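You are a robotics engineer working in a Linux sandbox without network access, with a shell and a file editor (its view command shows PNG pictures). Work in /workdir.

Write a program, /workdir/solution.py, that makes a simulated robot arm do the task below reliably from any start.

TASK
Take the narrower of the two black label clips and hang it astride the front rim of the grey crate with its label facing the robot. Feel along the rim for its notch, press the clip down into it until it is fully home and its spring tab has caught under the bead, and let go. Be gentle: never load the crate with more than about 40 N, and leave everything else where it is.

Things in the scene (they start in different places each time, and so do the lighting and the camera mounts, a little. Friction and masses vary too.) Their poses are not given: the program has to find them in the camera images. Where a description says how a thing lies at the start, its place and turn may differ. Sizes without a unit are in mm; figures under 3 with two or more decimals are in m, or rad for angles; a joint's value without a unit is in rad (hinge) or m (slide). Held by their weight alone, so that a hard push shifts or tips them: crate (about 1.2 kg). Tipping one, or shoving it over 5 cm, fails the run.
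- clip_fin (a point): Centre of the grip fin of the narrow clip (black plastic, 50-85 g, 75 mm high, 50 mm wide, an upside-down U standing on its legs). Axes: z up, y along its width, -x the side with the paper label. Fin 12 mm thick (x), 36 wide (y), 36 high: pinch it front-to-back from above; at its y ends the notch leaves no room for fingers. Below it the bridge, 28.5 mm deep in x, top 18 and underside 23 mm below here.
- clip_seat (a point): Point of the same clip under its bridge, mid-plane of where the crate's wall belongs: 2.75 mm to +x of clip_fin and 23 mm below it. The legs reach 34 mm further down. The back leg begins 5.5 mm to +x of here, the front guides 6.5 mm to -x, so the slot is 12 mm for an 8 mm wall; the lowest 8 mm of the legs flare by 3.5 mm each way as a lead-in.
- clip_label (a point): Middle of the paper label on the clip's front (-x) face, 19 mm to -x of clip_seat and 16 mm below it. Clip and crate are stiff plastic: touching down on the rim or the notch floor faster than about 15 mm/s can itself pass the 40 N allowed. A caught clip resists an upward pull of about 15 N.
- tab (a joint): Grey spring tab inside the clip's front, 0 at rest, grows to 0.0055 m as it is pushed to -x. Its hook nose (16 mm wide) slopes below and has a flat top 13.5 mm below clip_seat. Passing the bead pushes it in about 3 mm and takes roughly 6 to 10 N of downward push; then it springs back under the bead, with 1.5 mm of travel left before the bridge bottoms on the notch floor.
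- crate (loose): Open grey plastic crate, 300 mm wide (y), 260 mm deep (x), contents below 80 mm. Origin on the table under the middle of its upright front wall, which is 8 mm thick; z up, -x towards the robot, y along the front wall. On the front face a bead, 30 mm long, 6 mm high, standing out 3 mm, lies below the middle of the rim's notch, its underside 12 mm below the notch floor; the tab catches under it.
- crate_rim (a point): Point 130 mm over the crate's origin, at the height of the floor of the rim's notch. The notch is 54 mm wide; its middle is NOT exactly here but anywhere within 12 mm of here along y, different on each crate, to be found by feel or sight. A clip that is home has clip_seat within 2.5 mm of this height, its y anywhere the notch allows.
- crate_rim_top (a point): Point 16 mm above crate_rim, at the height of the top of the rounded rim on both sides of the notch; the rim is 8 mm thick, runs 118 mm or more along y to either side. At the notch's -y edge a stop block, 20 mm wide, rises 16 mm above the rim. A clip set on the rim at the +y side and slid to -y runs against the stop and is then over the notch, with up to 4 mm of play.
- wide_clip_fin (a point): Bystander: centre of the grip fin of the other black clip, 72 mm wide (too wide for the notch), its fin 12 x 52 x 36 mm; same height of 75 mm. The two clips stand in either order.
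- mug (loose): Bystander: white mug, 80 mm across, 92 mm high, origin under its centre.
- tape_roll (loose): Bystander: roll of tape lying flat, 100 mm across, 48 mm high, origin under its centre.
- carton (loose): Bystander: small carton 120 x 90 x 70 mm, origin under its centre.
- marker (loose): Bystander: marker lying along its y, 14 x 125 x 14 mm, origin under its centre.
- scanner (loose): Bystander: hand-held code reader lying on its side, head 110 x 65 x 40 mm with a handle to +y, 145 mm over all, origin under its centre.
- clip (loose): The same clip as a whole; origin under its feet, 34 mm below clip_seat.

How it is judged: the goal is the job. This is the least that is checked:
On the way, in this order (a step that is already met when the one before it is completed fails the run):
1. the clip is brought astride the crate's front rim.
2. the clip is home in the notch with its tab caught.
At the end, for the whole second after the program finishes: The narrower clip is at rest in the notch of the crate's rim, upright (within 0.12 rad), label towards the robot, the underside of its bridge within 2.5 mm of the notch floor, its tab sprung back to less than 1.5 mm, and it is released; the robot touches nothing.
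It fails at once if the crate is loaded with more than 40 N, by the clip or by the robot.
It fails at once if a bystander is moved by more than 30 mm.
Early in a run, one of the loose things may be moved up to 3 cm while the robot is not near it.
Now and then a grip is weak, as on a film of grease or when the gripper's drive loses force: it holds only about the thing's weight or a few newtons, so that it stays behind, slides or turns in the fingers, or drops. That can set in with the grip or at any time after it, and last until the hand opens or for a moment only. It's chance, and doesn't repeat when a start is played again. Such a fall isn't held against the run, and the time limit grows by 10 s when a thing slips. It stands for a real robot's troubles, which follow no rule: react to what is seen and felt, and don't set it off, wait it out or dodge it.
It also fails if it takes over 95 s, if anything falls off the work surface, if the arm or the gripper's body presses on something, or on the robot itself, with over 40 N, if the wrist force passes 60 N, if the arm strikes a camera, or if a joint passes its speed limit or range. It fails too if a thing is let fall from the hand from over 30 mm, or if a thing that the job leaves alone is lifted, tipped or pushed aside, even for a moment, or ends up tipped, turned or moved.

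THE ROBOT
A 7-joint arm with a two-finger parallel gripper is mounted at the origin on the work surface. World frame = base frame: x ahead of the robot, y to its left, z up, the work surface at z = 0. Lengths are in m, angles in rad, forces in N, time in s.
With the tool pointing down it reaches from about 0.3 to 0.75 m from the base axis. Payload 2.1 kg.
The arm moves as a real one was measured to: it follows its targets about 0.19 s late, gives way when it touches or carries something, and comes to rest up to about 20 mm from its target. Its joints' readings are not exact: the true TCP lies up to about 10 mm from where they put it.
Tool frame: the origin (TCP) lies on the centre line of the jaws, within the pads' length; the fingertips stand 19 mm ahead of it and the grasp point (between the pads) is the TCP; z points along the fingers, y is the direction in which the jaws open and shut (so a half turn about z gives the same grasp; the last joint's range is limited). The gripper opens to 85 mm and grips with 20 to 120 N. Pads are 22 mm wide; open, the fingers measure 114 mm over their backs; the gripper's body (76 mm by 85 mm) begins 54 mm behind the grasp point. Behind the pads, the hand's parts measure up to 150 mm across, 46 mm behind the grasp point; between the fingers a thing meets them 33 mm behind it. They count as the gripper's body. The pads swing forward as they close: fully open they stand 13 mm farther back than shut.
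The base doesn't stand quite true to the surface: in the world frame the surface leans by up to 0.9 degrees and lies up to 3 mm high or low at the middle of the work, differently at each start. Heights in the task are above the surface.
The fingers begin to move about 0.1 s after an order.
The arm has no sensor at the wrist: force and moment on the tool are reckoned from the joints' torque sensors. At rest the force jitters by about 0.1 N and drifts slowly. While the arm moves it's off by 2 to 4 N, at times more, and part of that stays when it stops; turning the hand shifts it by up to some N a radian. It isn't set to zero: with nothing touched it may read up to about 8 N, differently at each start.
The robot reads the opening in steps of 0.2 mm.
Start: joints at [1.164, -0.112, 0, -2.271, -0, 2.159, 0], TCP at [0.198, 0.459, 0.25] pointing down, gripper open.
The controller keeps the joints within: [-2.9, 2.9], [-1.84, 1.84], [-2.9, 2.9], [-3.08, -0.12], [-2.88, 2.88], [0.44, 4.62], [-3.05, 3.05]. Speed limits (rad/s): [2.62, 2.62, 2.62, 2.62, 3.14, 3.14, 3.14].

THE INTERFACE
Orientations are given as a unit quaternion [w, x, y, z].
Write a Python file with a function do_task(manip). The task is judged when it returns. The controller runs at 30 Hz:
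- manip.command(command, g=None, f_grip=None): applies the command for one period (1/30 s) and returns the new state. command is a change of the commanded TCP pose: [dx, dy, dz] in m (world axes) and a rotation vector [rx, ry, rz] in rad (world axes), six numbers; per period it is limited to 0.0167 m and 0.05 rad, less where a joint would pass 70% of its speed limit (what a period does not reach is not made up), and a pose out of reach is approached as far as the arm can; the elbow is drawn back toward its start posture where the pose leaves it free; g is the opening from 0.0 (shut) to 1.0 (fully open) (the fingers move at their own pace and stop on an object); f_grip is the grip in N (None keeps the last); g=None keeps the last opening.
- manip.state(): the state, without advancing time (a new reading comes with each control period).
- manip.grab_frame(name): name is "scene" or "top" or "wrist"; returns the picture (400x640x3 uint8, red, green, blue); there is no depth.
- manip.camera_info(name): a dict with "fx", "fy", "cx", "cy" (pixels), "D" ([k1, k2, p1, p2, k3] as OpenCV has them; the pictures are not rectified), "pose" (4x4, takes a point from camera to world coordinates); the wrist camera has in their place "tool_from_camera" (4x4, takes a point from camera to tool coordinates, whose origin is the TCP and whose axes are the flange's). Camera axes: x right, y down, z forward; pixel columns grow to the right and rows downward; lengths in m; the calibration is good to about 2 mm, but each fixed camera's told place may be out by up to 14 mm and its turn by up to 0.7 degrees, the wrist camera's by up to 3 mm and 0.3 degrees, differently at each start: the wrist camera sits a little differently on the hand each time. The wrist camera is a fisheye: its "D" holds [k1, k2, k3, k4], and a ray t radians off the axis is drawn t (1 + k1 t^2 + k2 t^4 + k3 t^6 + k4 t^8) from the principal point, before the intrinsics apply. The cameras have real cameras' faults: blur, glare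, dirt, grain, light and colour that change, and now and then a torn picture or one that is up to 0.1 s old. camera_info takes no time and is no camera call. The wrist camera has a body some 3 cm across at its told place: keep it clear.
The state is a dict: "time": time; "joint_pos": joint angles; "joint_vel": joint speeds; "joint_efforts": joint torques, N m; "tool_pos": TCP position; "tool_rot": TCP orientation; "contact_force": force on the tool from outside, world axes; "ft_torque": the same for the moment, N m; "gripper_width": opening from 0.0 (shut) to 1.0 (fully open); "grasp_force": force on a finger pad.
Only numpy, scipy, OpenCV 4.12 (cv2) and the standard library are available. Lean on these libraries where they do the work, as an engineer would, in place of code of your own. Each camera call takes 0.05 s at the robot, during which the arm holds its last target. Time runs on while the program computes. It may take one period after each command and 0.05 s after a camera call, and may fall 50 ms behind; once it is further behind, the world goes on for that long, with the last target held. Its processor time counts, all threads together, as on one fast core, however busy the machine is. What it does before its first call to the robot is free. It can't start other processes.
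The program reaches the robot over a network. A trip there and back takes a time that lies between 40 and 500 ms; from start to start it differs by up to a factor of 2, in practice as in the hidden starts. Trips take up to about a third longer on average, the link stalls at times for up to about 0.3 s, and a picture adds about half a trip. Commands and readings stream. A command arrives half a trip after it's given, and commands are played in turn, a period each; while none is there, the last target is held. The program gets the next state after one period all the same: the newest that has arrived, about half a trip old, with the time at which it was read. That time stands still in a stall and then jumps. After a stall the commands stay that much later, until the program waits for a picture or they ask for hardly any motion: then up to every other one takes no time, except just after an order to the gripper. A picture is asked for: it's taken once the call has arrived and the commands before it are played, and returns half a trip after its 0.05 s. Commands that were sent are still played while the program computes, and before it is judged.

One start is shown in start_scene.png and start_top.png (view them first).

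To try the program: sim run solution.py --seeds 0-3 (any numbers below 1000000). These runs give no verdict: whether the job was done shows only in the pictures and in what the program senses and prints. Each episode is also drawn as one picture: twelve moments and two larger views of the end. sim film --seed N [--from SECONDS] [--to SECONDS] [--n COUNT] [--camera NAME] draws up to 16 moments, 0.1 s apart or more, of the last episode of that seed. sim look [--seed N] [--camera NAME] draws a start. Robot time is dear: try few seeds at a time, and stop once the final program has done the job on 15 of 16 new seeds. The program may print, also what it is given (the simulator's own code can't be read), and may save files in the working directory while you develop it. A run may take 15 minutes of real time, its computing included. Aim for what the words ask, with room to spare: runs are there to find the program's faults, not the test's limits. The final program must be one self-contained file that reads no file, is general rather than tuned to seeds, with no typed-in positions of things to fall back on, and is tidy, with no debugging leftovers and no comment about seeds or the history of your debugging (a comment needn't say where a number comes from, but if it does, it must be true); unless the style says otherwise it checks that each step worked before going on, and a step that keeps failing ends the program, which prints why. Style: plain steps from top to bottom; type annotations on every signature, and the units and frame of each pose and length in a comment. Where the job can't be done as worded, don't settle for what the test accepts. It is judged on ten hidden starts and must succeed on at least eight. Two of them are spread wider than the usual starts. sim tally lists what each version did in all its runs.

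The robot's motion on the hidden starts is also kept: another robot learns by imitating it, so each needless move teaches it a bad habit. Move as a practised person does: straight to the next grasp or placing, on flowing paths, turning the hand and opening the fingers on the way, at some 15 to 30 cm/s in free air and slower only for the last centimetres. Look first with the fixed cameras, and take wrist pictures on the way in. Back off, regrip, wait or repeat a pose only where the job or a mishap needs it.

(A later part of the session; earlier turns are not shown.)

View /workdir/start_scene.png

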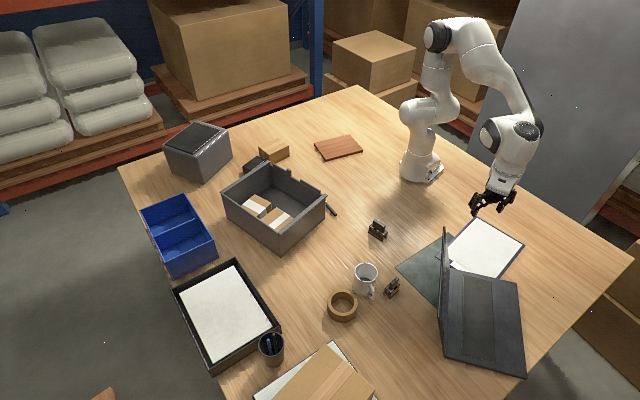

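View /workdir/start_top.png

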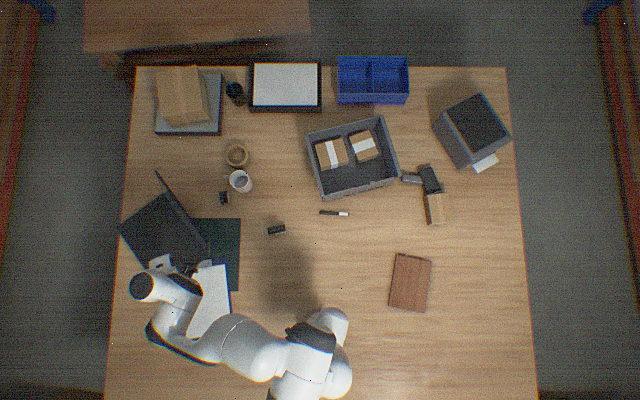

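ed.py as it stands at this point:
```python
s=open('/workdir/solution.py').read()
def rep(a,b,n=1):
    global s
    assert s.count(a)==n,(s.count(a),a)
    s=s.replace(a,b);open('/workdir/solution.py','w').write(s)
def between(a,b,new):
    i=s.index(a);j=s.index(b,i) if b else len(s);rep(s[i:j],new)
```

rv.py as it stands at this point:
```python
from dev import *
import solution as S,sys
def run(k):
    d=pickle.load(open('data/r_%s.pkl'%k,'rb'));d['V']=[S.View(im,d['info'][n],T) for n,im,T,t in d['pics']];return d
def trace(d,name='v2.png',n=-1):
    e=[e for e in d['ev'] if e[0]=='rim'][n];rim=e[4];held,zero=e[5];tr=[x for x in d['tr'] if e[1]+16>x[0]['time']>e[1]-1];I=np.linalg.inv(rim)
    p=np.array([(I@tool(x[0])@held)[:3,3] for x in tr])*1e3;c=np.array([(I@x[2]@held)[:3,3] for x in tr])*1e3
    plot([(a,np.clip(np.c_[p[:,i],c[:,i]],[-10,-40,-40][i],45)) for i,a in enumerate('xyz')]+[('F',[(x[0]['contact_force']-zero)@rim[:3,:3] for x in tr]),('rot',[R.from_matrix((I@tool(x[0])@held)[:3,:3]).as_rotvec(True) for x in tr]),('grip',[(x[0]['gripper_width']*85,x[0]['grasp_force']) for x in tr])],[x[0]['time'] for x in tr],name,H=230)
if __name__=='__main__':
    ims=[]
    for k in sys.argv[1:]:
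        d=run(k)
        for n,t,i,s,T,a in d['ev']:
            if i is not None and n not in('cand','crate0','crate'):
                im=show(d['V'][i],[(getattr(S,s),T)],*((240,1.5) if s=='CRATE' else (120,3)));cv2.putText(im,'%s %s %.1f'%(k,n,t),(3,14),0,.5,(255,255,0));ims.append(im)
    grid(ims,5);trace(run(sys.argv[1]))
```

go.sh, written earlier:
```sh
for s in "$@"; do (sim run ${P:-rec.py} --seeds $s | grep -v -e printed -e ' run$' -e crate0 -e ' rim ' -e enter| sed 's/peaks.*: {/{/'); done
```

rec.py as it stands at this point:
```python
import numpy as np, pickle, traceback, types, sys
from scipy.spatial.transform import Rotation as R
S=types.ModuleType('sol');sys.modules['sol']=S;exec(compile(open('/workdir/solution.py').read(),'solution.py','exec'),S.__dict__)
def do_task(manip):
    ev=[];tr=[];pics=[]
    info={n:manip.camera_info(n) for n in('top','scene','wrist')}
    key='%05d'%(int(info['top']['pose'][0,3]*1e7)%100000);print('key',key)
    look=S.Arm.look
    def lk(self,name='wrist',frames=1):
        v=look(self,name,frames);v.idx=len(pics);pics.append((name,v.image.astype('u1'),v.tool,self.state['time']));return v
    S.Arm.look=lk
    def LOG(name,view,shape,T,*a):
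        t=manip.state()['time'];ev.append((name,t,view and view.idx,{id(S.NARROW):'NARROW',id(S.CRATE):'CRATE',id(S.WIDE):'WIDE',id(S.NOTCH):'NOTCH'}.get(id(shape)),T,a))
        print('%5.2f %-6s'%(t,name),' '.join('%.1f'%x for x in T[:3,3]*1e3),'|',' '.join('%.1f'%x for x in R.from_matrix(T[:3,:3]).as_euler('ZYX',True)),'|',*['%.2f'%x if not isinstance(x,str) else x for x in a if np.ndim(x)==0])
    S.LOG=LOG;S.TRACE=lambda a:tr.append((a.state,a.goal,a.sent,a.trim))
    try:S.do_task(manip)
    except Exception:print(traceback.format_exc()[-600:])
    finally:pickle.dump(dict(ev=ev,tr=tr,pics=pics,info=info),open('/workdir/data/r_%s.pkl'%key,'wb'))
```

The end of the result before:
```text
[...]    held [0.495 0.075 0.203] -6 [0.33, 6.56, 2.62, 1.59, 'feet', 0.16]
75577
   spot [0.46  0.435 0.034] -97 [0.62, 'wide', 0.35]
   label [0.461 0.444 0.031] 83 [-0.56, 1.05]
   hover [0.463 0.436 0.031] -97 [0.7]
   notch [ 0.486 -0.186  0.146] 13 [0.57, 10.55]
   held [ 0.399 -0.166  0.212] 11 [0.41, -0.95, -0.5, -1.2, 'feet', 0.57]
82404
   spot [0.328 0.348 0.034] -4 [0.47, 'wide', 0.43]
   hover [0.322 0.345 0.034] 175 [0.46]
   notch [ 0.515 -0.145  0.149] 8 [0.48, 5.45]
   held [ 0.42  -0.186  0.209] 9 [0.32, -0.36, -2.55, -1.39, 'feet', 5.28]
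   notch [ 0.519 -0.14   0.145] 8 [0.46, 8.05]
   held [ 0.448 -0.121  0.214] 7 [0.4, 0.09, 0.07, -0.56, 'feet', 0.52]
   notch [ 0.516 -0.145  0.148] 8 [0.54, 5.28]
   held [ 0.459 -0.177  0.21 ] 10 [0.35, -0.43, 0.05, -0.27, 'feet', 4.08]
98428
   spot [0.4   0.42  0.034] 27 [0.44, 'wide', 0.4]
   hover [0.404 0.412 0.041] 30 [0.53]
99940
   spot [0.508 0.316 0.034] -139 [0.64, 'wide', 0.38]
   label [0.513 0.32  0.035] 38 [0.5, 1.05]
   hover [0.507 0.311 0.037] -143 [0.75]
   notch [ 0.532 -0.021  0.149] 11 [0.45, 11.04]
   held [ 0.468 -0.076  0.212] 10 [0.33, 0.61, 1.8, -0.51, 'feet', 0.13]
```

```bash
cd /workdir; python3 - <<'E'
from ed import *
rep('((1, 0.36), (3, 0.27))','((1, 0.3), (3, 0.23))');rep('guide > 1.5 * slot','guide > 1.25 * slot')
r=open('rec.py').read()
for name,cond,n in(('drop',"s['tool_pos'][2]>.2",10),('stay',"True",32),('rimslip',"any(e[0]=='enter' for e in ev)",9)):
    open(name+'.py','w').write(r.replace("    try:S.do_task(manip)",'''    class M:
        left=None;held=0
        def __getattr__(self,n):return getattr(manip,n)
        def command(self,c,*j):
            s=manip.state();self.held+=s['grasp_force']>30
            if self.left is None and self.held>6 and %s:self.left=%d;j=(.3,60)
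            elif self.left:
                self.left-=1
                if not self.left:j=(0,60)
            return manip.command(c,*j)
    try:S.do_task(M())'''%(cond,n)))
E
sed -i 's/-e enter/-e enter -e drawn/' go.sh; bash go.sh 6-7 114-115; P=drop.py bash go.sh 9-11; P=stay.py bash go.sh 12;  P=rimslip.py bash go.sh 13
```

```text
seed 6: ran (30.5 s, 1.98 s of it while the program computed)
  {'wrist_N': 21.24, 'joint_speed': 0.68}
    key 03141
     1.40 cand   530.0 466.0 34.0 | -135.0 0.0 0.0 | 3.65 1.29 1.15
     1.40 cand   406.0 394.0 34.0 | -135.0 0.0 0.0 | 3.60 1.24 1.24
     3.92 spot   518.7 436.6 34.0 | 31.9 0.0 0.0 | 0.06 wide 0.06
     4.47 spot   510.5 471.7 34.0 | -148.2 0.0 -0.0 | 0.06 wide 0.07
     6.00 spot   370.4 386.5 34.0 | -137.4 0.1 -0.0 | 0.27 wide 0.24
     6.53 spot   368.3 389.2 34.1 | -137.5 -0.0 0.0 | 0.30 wide 0.25
     8.03 hover  369.3 392.6 34.1 | -135.3 0.2 -0.0 | 0.28
     8.50 hover  372.9 387.4 34.4 | -137.1 0.2 0.0 | 0.37
    10.10 grip   -4.1 0.2 35.1 | -90.5 -8.1 172.4 | 11.19 60.06
    14.88 crate  468.4 -186.4 8.4 | -3.0 0.0 -0.3 | 0.49
    14.88 notch  470.2 -172.4 154.6 | -3.0 0.0 -0.3 | 0.39 13.33
    14.94 held   395.6 -195.8 209.8 | -2.8 -0.8 0.3 | 0.36 -7.90 0.30 -1.64 feet 1.21
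    21.40 land   1.0 8.6 -16.0 | 0.0 0.0 0.0 | 0.65 -0.09 2.61 -0.98 0.33 -7.43
    23.31 slide  2.1 -0.1 -17.6 | 0.0 0.0 0.0 | -0.57 5.02 5.67 -1.50 -14.09 -10.28
    25.98 press  2.5 -0.7 -27.0 | 0.0 0.0 0.0 | -3.14 1.37 13.29 -1.75 1.25 -27.93
    27.27 tug    2.4 -1.8 -25.0 | 0.0 0.0 0.0 | 0.41 0.31 -2.58 -0.70 0.87 18.52
    The clip is home and its tab has caught.
seed 7: ran (25.39 s, 1.45 s of it while the program computed)
  {'wrist_N': 21.93, 'joint_speed': 0.67}
    key 98428
     1.42 cand   418.0 410.0 34.0 | 15.0 0.0 0.0 | 3.76 1.91 1.43
     1.42 cand   278.0 418.0 34.0 | 0.0 0.0 0.0 | 3.18 1.33 1.15
     3.75 spot   399.6 420.1 34.2 | 27.5 0.0 0.0 | 0.36 wide 0.38
     5.78 hover  404.5 410.9 42.0 | 30.6 -0.4 -0.1 | 0.58
     7.45 grip   -4.3 0.7 38.7 | 89.3 -10.2 174.6 | 10.85 59.33
    10.12 crate  512.3 -21.8 5.5 | -8.4 -1.2 0.2 | 0.71
    10.12 notch  508.8 -25.8 151.6 | -8.4 -1.2 0.2 | 0.58 -3.93
    10.19 held   430.0 19.0 211.8 | -9.2 -0.5 0.7 | 0.39 1.44 0.74 -2.31 feet 0.31
    16.12 land   -1.2 9.0 -1.7 | 0.0 0.0 0.0 | -0.82 -0.22 3.63 1.42 0.06 -6.30
    17.73 slide  -2.1 -1.2 -4.2 | 0.0 0.0 0.0 | -0.80 1.79 1.16 1.56 -9.41 -3.45
    20.52 press  -2.1 -0.1 -17.9 | 0.0 0.0 0.0 | -3.72 -0.13 12.93 -0.57 -0.04 -28.33
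    21.96 tug    -2.5 0.1 -15.9 | 0.0 0.0 0.0 | 0.07 0.08 -2.86 -4.16 0.04 20.54
    The clip is home and its tab has caught.
seed 114: ran (24.29 s, 1.45 s of it while the program computed)
  {'wrist_N': 17.21, 'joint_speed': 0.46}
    key 82404
     1.52 cand   334.0 342.0 34.0 | -15.0 0.0 0.0 | 4.12 1.89 1.53
     1.52 cand   274.0 418.0 34.0 | 0.0 0.0 0.0 | 3.57 1.33 1.24
     3.55 spot   327.3 348.0 33.9 | -3.8 -0.1 -0.0 | 0.49 wide 0.44
     5.19 hover  332.3 347.5 30.1 | -5.1 -0.2 0.0 | 0.55
     6.99 grip   -2.4 1.3 35.1 | 88.8 -6.2 -179.3 | 10.85 60.15
    10.40 crate  521.7 -148.0 1.7 | 8.3 -0.7 -0.5 | 0.61
    10.40 notch  518.9 -139.3 147.7 | 8.3 -0.7 -0.5 | 0.51 7.82
    10.47 held   409.2 -124.1 209.1 | 6.8 -0.4 0.0 | 0.40 -0.80 0.76 -0.76 feet 0.11
    15.93 land   -1.5 9.2 -0.5 | 0.0 0.0 0.0 | -1.68 -0.59 2.59 1.40 -0.06 -10.32
    17.13 slide  -2.2 1.0 -2.6 | 0.0 0.0 0.0 | -1.21 2.23 1.38 2.46 -7.88 -11.64
    20.23 press  -2.0 0.4 -15.2 | 0.0 0.0 0.0 | -4.33 0.84 13.29 -5.08 0.57 -25.59
    21.27 tug    -1.8 0.2 -13.7 | 0.0 0.0 0.0 | -1.41 -0.61 -2.89 -0.23 0.21 15.03
    The clip is home and its tab has caught.
seed 115: ran (26.79 s, 1.48 s of it while the program computed)
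  {'wrist_N': 16.57, 'joint_speed': 0.66}
    key 29936
     1.53 cand   558.0 442.0 34.0 | 180.0 0.0 0.0 | 3.50 1.64 1.39
     1.53 cand   414.0 458.0 34.0 | 60.0 0.0 0.0 | 3.16 1.31 1.22
     4.00 spot   548.8 443.8 33.8 | 179.0 0.1 -0.0 | 0.55 wide 0.50
     6.04 hover  552.2 443.3 29.4 | 178.2 0.3 0.1 | 0.59
     7.74 grip   -2.8 0.6 35.1 | -90.1 -11.0 -179.0 | 11.19 59.09
    12.37 crate  550.4 19.3 0.9 | -9.5 -0.8 -0.4 | 0.60
    12.37 notch  547.6 10.5 147.0 | -9.5 -0.8 -0.4 | 0.36 -10.19
    12.43 held   472.8 22.6 213.6 | -11.4 -0.2 0.0 | 0.39 0.07 1.31 -2.40 feet 0.25
    18.20 land   -1.7 10.0 -3.5 | 0.0 0.0 0.0 | 0.32 -1.72 2.53 1.40 -0.62 -8.57
    19.90 slide  -1.4 0.7 -6.4 | 0.0 0.0 0.0 | -0.87 1.05 1.10 -0.30 -11.79 -4.11
    22.50 press  -1.5 1.7 -18.0 | 0.0 0.0 0.0 | -2.69 -1.31 12.98 0.13 -0.87 -26.05
    23.77 tug    -1.3 2.0 -16.8 | 0.0 0.0 0.0 | -0.42 -1.85 -2.80 -0.20 -0.72 18.84
    The clip is home and its tab has caught.
seed 9: ran (38.4 s, 3.92 s of it while the program computed)
  {'wrist_N': 3.99, 'joint_speed': 0.49}
    key 13114
     1.40 cand   478.0 274.0 34.0 | 60.0 0.0 0.0 | 4.34 2.31 1.84
     1.40 cand   502.0 350.0 34.0 | 0.0 0.0 0.0 | 3.51 1.67 2.02
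     3.93 spot   451.2 298.0 34.1 | 68.9 0.0 0.0 | 0.32 wide 0.24
     3.93 label  452.6 287.4 44.3 | 67.3 0.4 -0.0 | 0.50 1.49
     5.63 hover  453.9 294.9 37.6 | 69.6 0.0 -0.1 | 0.54
     7.32 grip   -2.1 0.2 34.2 | 90.0 -0.5 179.9 | 10.85 60.05
    Attempt 1: the clip slipped out of the fingers.
    11.10 hover  459.6 301.1 36.4 | 70.2 -0.0 -0.1 | 0.56
    12.77 grip   -5.2 0.8 32.4 | 90.1 0.0 179.6 | 11.02 59.22
    Attempt 2: the clip slipped out of the fingers.
    18.18 fallen 428.5 -28.2 34.5 | 174.4 -6.2 -0.3 | 0.36
    20.17 fallen 575.7 229.8 23.2 | -121.4 88.9 -101.4 | 0.63
    Attempt 3: the lying clip was missed.
    27.23 fallen 521.7 149.6 20.8 | 130.6 84.7 168.6 | 0.60
    Attempt 4: the lying clip was missed.
    34.10 fallen 507.1 138.8 22.5 | 103.9 81.6 148.0 | 0.63
    Attempt 5: the lying clip was missed.
    Giving up for the reason above.
seed 10: ran (45.45 s, 2.34 s of it while the program computed)
  {'wrist_N': 16.29, 'joint_speed': 0.71}
    key 35129
     1.47 cand   514.0 162.0 34.0 | 45.0 0.0 0.0 | 4.47 2.24 1.78
     1.47 cand   494.0 366.0 34.0 | -15.0 0.0 0.0 | 3.58 1.81 2.23
     4.08 spot   491.8 163.2 34.3 | -134.0 -0.1 0.1 | 0.58 wide 0.47
     4.08 label  496.2 169.0 32.1 | 45.3 0.1 -0.3 | 0.43 1.00
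     5.79 hover  492.1 161.3 34.2 | -135.5 0.1 0.1 | 0.78
     7.39 grip   -3.9 1.2 34.5 | -89.4 -0.2 -179.9 | 11.19 58.58
    Attempt 1: the clip slipped out of the fingers.
    13.65 fallen 463.9 145.7 15.1 | -42.3 86.3 -156.5 | 0.71
    28.58 hover  384.8 71.7 37.5 | 90.5 0.1 0.0 | 0.50
    30.29 grip   -1.2 1.0 37.6 | -91.2 -5.5 179.5 | 10.85 59.93
    33.12 crate  575.1 -148.9 3.4 | -11.2 -0.3 -0.1 | 0.56
    33.12 notch  574.7 -147.2 149.6 | -11.2 -0.3 -0.1 | 0.44 1.23
    33.17 held   512.3 -168.1 205.8 | -11.0 3.3 -7.1 | 0.48 -2.20 2.80 -0.35 feet 0.08
    38.27 land   1.0 5.6 0.8 | 0.0 0.0 0.0 | -0.97 1.26 2.72 -0.23 -0.31 -7.11
    38.84 slide  -0.5 0.5 -2.0 | 0.0 0.0 0.0 | -0.12 1.54 0.86 1.16 -5.40 -6.29
    41.43 press  -0.7 1.2 -15.7 | 0.0 0.0 0.0 | -4.22 0.78 12.43 -0.97 -0.66 -22.09
    42.54 tug    -0.4 1.4 -14.9 | 0.0 0.0 0.0 | -1.56 0.16 -2.53 -0.87 -0.23 17.30
    The clip is home and its tab has caught.
seed 11: ran (86.06 s, 4.09 s of it while the program computed)
  {'wrist_N': 29.17, 'joint_speed': 0.73}
    key 35082
     1.40 cand   462.0 278.0 34.0 | 90.0 0.0 0.0 | 4.23 2.03 1.83
     1.40 cand   442.0 34.0 34.0 | 150.0 0.0 0.0 | 3.60 1.40 1.52
     3.93 spot   459.7 250.0 34.0 | 102.4 0.0 0.0 | 0.71 wide 0.31
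     3.93 label  459.5 249.7 34.5 | 102.6 0.1 0.1 | 0.32 1.91
     5.22 hover  464.4 251.9 30.6 | 101.1 0.2 -0.0 | 0.74
     6.85 grip   -2.4 -1.6 34.0 | -89.9 0.0 -179.9 | 11.02 59.16
    Attempt 1: the clip slipped out of the fingers.
    12.22 fallen 395.8 172.9 21.3 | 27.8 -86.3 -140.9 | 0.62
    28.84 hover  372.9 -222.6 29.5 | -108.2 0.1 0.0 | 0.10
    29.27 hover  372.7 -222.8 29.6 | -107.2 0.1 0.0 | 0.11
    Attempt 2: the clip does not show under the hand.
    32.25 fallen 374.4 -243.8 15.2 | 52.4 87.7 161.1 | 0.70
    Attempt 3: the lying clip was missed.
    45.23 fallen 357.0 -136.7 15.8 | -29.4 82.4 136.9 | 0.73
    Attempt 4: the lying clip was missed.
    52.85 fallen 383.4 -121.0 20.1 | -56.8 81.6 156.2 | 0.70
    68.97 hover  388.2 -190.5 34.9 | 95.5 0.4 0.0 | 0.48
    70.78 grip   -3.2 3.0 36.3 | -89.2 -0.8 -179.5 | 10.68 60.69
    73.95 crate  509.4 -221.6 1.7 | -14.9 -0.9 -0.5 | 0.51
    73.95 notch  506.4 -225.0 147.6 | -14.9 -0.9 -0.5 | 0.39 -5.28
    74.00 held   418.2 -222.5 201.3 | -15.6 -0.6 0.2 | 0.43 2.35 0.68 6.98 feet 0.27
    78.77 land   0.5 8.6 -6.6 | 0.0 0.0 0.0 | -1.37 -0.41 3.07 -0.41 0.29 -5.19
    79.43 slide  0.2 1.4 -8.8 | 0.0 0.0 0.0 | -0.48 1.31 0.94 -0.13 -6.27 -6.40
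    81.97 press  0.4 1.4 -22.3 | 0.0 0.0 0.0 | -5.28 0.33 13.52 -2.79 -0.12 -21.92
    83.10 tug    0.5 1.0 -20.2 | 0.0 0.0 0.0 | -2.48 -0.88 -2.81 -2.48 0.37 16.42
    The clip is home and its tab has caught.
seed 12: ran (31.18 s, 1.31 s of it while the program computed)
  {'wrist_N': 17.86, 'joint_speed': 0.4}
    key 01404
     1.29 cand   442.0 222.0 34.0 | 120.0 0.0 0.0 | 3.93 1.99 1.59
     1.29 cand   354.0 42.0 34.0 | -15.0 0.0 0.0 | 3.28 1.69 1.94
     3.97 spot   452.1 229.3 34.2 | 113.1 0.1 -0.1 | 0.46 wide 0.25
     3.97 label  451.9 228.1 35.7 | 113.1 0.6 -0.3 | 0.48 2.25
     5.20 hover  456.2 230.3 33.7 | 113.8 0.2 0.0 | 0.68
     6.80 grip   -3.7 2.2 31.2 | -89.8 0.1 179.8 | 11.02 59.18
    Attempt 1: the clip slipped out of the fingers.
    11.99 hover  457.9 228.0 34.0 | 114.4 0.3 -0.0 | 0.66
    13.69 grip   -0.6 -0.1 34.6 | -90.5 0.1 -179.9 | 11.02 59.00
    16.83 crate  548.9 9.2 7.9 | -9.9 -1.4 -0.5 | 0.48
    16.83 notch  544.2 9.3 153.8 | -9.9 -1.4 -0.5 | 0.42 -1.85
    16.89 held   477.4 9.7 208.2 | -9.1 -0.1 0.3 | 0.35 -0.23 1.02 -0.74 feet 0.15
    22.56 land   0.7 9.2 -4.7 | 0.0 0.0 0.0 | -1.17 0.59 2.68 -0.60 -0.18 -8.93
    24.23 slide  0.1 0.1 -6.8 | 0.0 0.0 0.0 | -0.61 3.42 1.54 -3.15 -11.31 -7.86
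    27.09 press  0.3 0.1 -20.8 | 0.0 0.0 0.0 | -4.44 -0.39 12.79 -1.50 -0.05 -24.72
    28.23 tug    0.5 0.2 -18.9 | 0.0 0.0 0.0 | -1.79 -0.27 -2.70 -0.17 -0.01 16.07
    The clip is home and its tab has caught.
seed 13: ran (71.25 s, 1.61 s of it while the program computed)
  {'wrist_N': 21.4, 'joint_speed': 0.29}
    key 79504
     1.33 cand   546.0 98.0 34.0 | 0.0 0.0 0.0 | 3.65 1.82 1.57
     1.33 cand   482.0 318.0 34.0 | 15.0 0.0 0.0 | 3.18 1.61 1.83
     3.90 spot   527.8 103.6 34.3 | -7.5 0.1 -0.0 | 0.59 wide 0.39
     3.90 label  525.3 101.4 39.3 | -8.5 0.1 -0.2 | 0.36 2.94
     5.30 hover  525.9 99.1 35.5 | -7.3 -0.2 -0.1 | 0.77
     7.03 grip   -2.5 0.7 33.5 | 89.5 -0.0 -179.4 | 11.02 60.20
     9.46 crate  569.6 -168.7 4.0 | 17.1 0.1 -0.4 | 0.63
     9.46 notch  567.9 -160.8 149.8 | 17.1 0.1 -0.4 | 0.43 6.93
     9.52 held   500.3 -116.0 207.2 | 15.5 -0.7 0.5 | 0.33 -1.02 -0.62 -0.71 feet 0.11
    14.18 land   0.7 8.4 5.6 | 0.0 0.0 0.0 | -1.60 0.27 5.61 -0.75 0.72 -7.89
    15.48 slide  -0.6 1.6 3.4 | 0.0 0.0 0.0 | 1.94 2.57 4.28 0.79 -9.98 -9.20
    18.08 press  -0.2 0.7 -1.0 | 0.0 0.0 0.0 | -3.85 1.64 15.10 -1.76 0.94 -26.15
    20.42 slide  -1.1 -9.0 -0.1 | 0.0 0.0 0.0 | 1.50 3.70 4.69 -0.34 -12.96 -8.16
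    22.58 press  -0.4 -10.1 -1.0 | 0.0 0.0 0.0 | -2.66 0.50 14.71 -0.75 1.10 -32.04
    24.62 slide  -0.7 -15.1 0.1 | 0.0 0.0 0.0 | 0.98 2.59 1.72 -1.32 -14.49 -5.72
    26.92 press  -0.0 -17.7 -1.2 | 0.0 0.0 0.0 | -3.45 1.30 14.74 -2.68 3.27 -33.20
    28.78 slide  -0.3 -21.3 -0.1 | 0.0 0.0 0.0 | 0.95 3.08 3.09 -2.47 -14.13 -4.48
    31.18 press  0.2 -23.6 -1.3 | 0.0 0.0 0.0 | -2.52 0.32 15.31 -2.58 2.43 -34.80
    Attempt 1: no notch was felt along the rim.
    34.27 hover  573.5 -189.4 143.2 | 21.1 0.0 0.1 | 0.60
    35.93 grip   -2.1 1.3 34.6 | 88.7 -0.1 -179.3 | 10.50 63.42
    35.93 slide  -2.9 -29.1 -6.6 | 0.0 0.0 0.0 | -1.31 0.13 0.78 -0.57 -1.32 -1.57
    37.83 press  -3.1 -28.8 -7.8 | 0.0 0.0 0.0 | -3.98 3.21 14.40 -2.78 0.97 -27.82
    38.30 slide  -3.1 -28.8 -7.6 | 0.0 0.0 0.0 | -2.33 1.64 7.73 0.13 -0.16 -7.20
    40.53 press  -3.1 -28.7 -8.0 | 0.0 0.0 0.0 | -3.91 2.93 14.89 -1.94 0.55 -34.12
    41.03 slide  -3.1 -28.7 -7.9 | 0.0 0.0 0.0 | -3.36 2.79 14.25 0.04 -0.05 -7.02
    43.20 press  -3.2 -28.6 -8.0 | 0.0 0.0 0.0 | -3.05 2.89 15.14 -1.41 0.29 -33.39
    43.70 slide  -3.0 -28.6 -7.7 | 0.0 0.0 0.0 | -2.20 1.55 8.13 -0.11 0.01 -7.33
    45.97 press  -3.2 -28.6 -8.1 | 0.0 0.0 0.0 | -2.72 2.29 14.81 -0.33 -0.03 -34.65
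    Attempt 2: no notch was felt along the rim.
    49.05 hover  573.3 -189.6 140.9 | 21.2 0.0 0.1 | 0.61
    50.68 grip   -1.3 -1.3 33.6 | 88.7 -0.2 -179.1 | 10.68 62.82
    50.68 slide  -2.4 -29.1 -8.9 | 0.0 0.0 0.0 | -0.97 0.72 0.94 -1.52 1.22 -0.60
    52.52 press  -2.5 -28.9 -9.9 | 0.0 0.0 0.0 | -3.22 3.36 14.35 -2.31 2.98 -26.98
    52.98 slide  -2.5 -28.9 -9.7 | 0.0 0.0 0.0 | -1.97 1.58 8.31 0.15 -0.15 -7.22
    55.05 press  -2.6 -28.8 -10.1 | 0.0 0.0 0.0 | -3.20 3.45 15.26 -0.83 0.80 -31.63
    55.55 slide  -2.5 -28.9 -9.8 | 0.0 0.0 0.0 | -2.46 2.05 8.78 -0.10 0.03 -7.33
    57.65 press  -2.6 -28.8 -10.1 | 0.0 0.0 0.0 | -2.74 2.74 15.05 -0.45 0.23 -32.18
    58.15 slide  -2.5 -28.8 -9.8 | 0.0 0.0 0.0 | -2.08 1.91 9.53 -0.07 0.04 -7.27
    60.28 press  -2.6 -28.7 -10.1 | 0.0 0.0 0.0 | -2.61 2.26 14.85 -0.14 -0.07 -32.73
    Attempt 3: no notch was felt along the rim.
    63.27 hover  573.0 -190.4 137.0 | 21.4 0.0 0.1 | 0.63
    65.33 grip   -1.0 -0.3 33.9 | 88.9 -0.2 -179.7 | 10.85 60.84
    65.33 slide  -2.4 -29.7 -12.8 | 0.0 0.0 0.0 | -0.80 0.58 1.65 -1.73 0.19 -0.90
    67.17 press  -2.5 -29.6 -13.7 | 0.0 0.0 0.0 | -4.43 3.53 14.80 -3.51 2.28 -27.13
    68.17 tug    -2.2 -29.6 -12.9 | 0.0 0.0 0.0 | -1.17 0.13 -2.54 0.09 -0.18 15.25
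    The clip is home and its tab has caught.
```

```bash
cd /workdir; python3 - <<'E'
from rv import *
ims=[]
for k in('13114','35082','35129','03141'):
    d=run(k);ims+=[show(d['V'][i],[(S.NARROW,T)],90,4) for n,t,i,s,T,a in d['ev'] if n in('fallen',) or (n=='held' and k=='03141')]
    w=[(x[0]['time'],x[0]['gripper_width']*85,x[0]['tool_pos'],x[1][:3,3]) for x in d['tr']]
    for a,b,c in zip(w,w[1:],w[14:]):
        if a[1]>70>=b[1] and a[0]>9:print(k,a[0],(a[2]*1e3).round(),(a[3]*1e3).round(),round(c[1]))
grid(ims,5);trace(run('01404'))
E
sim film --seed 11 --from 13 --to 44 --n 16; sim film --seed 9 --from 20 --to 37 --n 12 --camera wrist
```

View /workdir/v.png

View /workdir/v2.png

```text
13114 22.8333 [581. 222.  40.] [583. 227.  40.] 8
13114 29.875 [526. 140.  38.] [528. 144.  37.] 3
35082 15.5917 [398. 178.  30.] [399. 180.  28.] 48
35082 21.025 [ 369. -186.   29.] [ 370. -185.   30.] 48
35082 26.0583 [ 377. -236.  124.] [ 371. -229.  131.] 40
35082 35.35 [ 373. -251.   34.] [ 372. -252.   32.] 46
35082 39.95 [ 374. -186.   27.] [ 370. -185.   34.] 29
35082 48.5583 [ 352. -140.   32.] [ 349. -138.   32.] 1
35082 55.55 [ 373. -114.   39.] [ 376. -116.   36.] 47
35082 60.75 [ 372. -187.   38.] [ 370. -185.   38.] 48
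35082 66.45 [ 380. -253.  125.] [ 372. -239.  132.] 40
35129 16.2083 [458. 152.  33.] [460. 153.  31.] 49
35129 20.8833 [380.  95.  29.] [375.  95.  33.] 50
35129 25.75 [394.  46. 136.] [380.  47. 140.] 40
picture: /workdir/pics/part_0_11.png
picture: /workdir/pics/part_1_9.png
```

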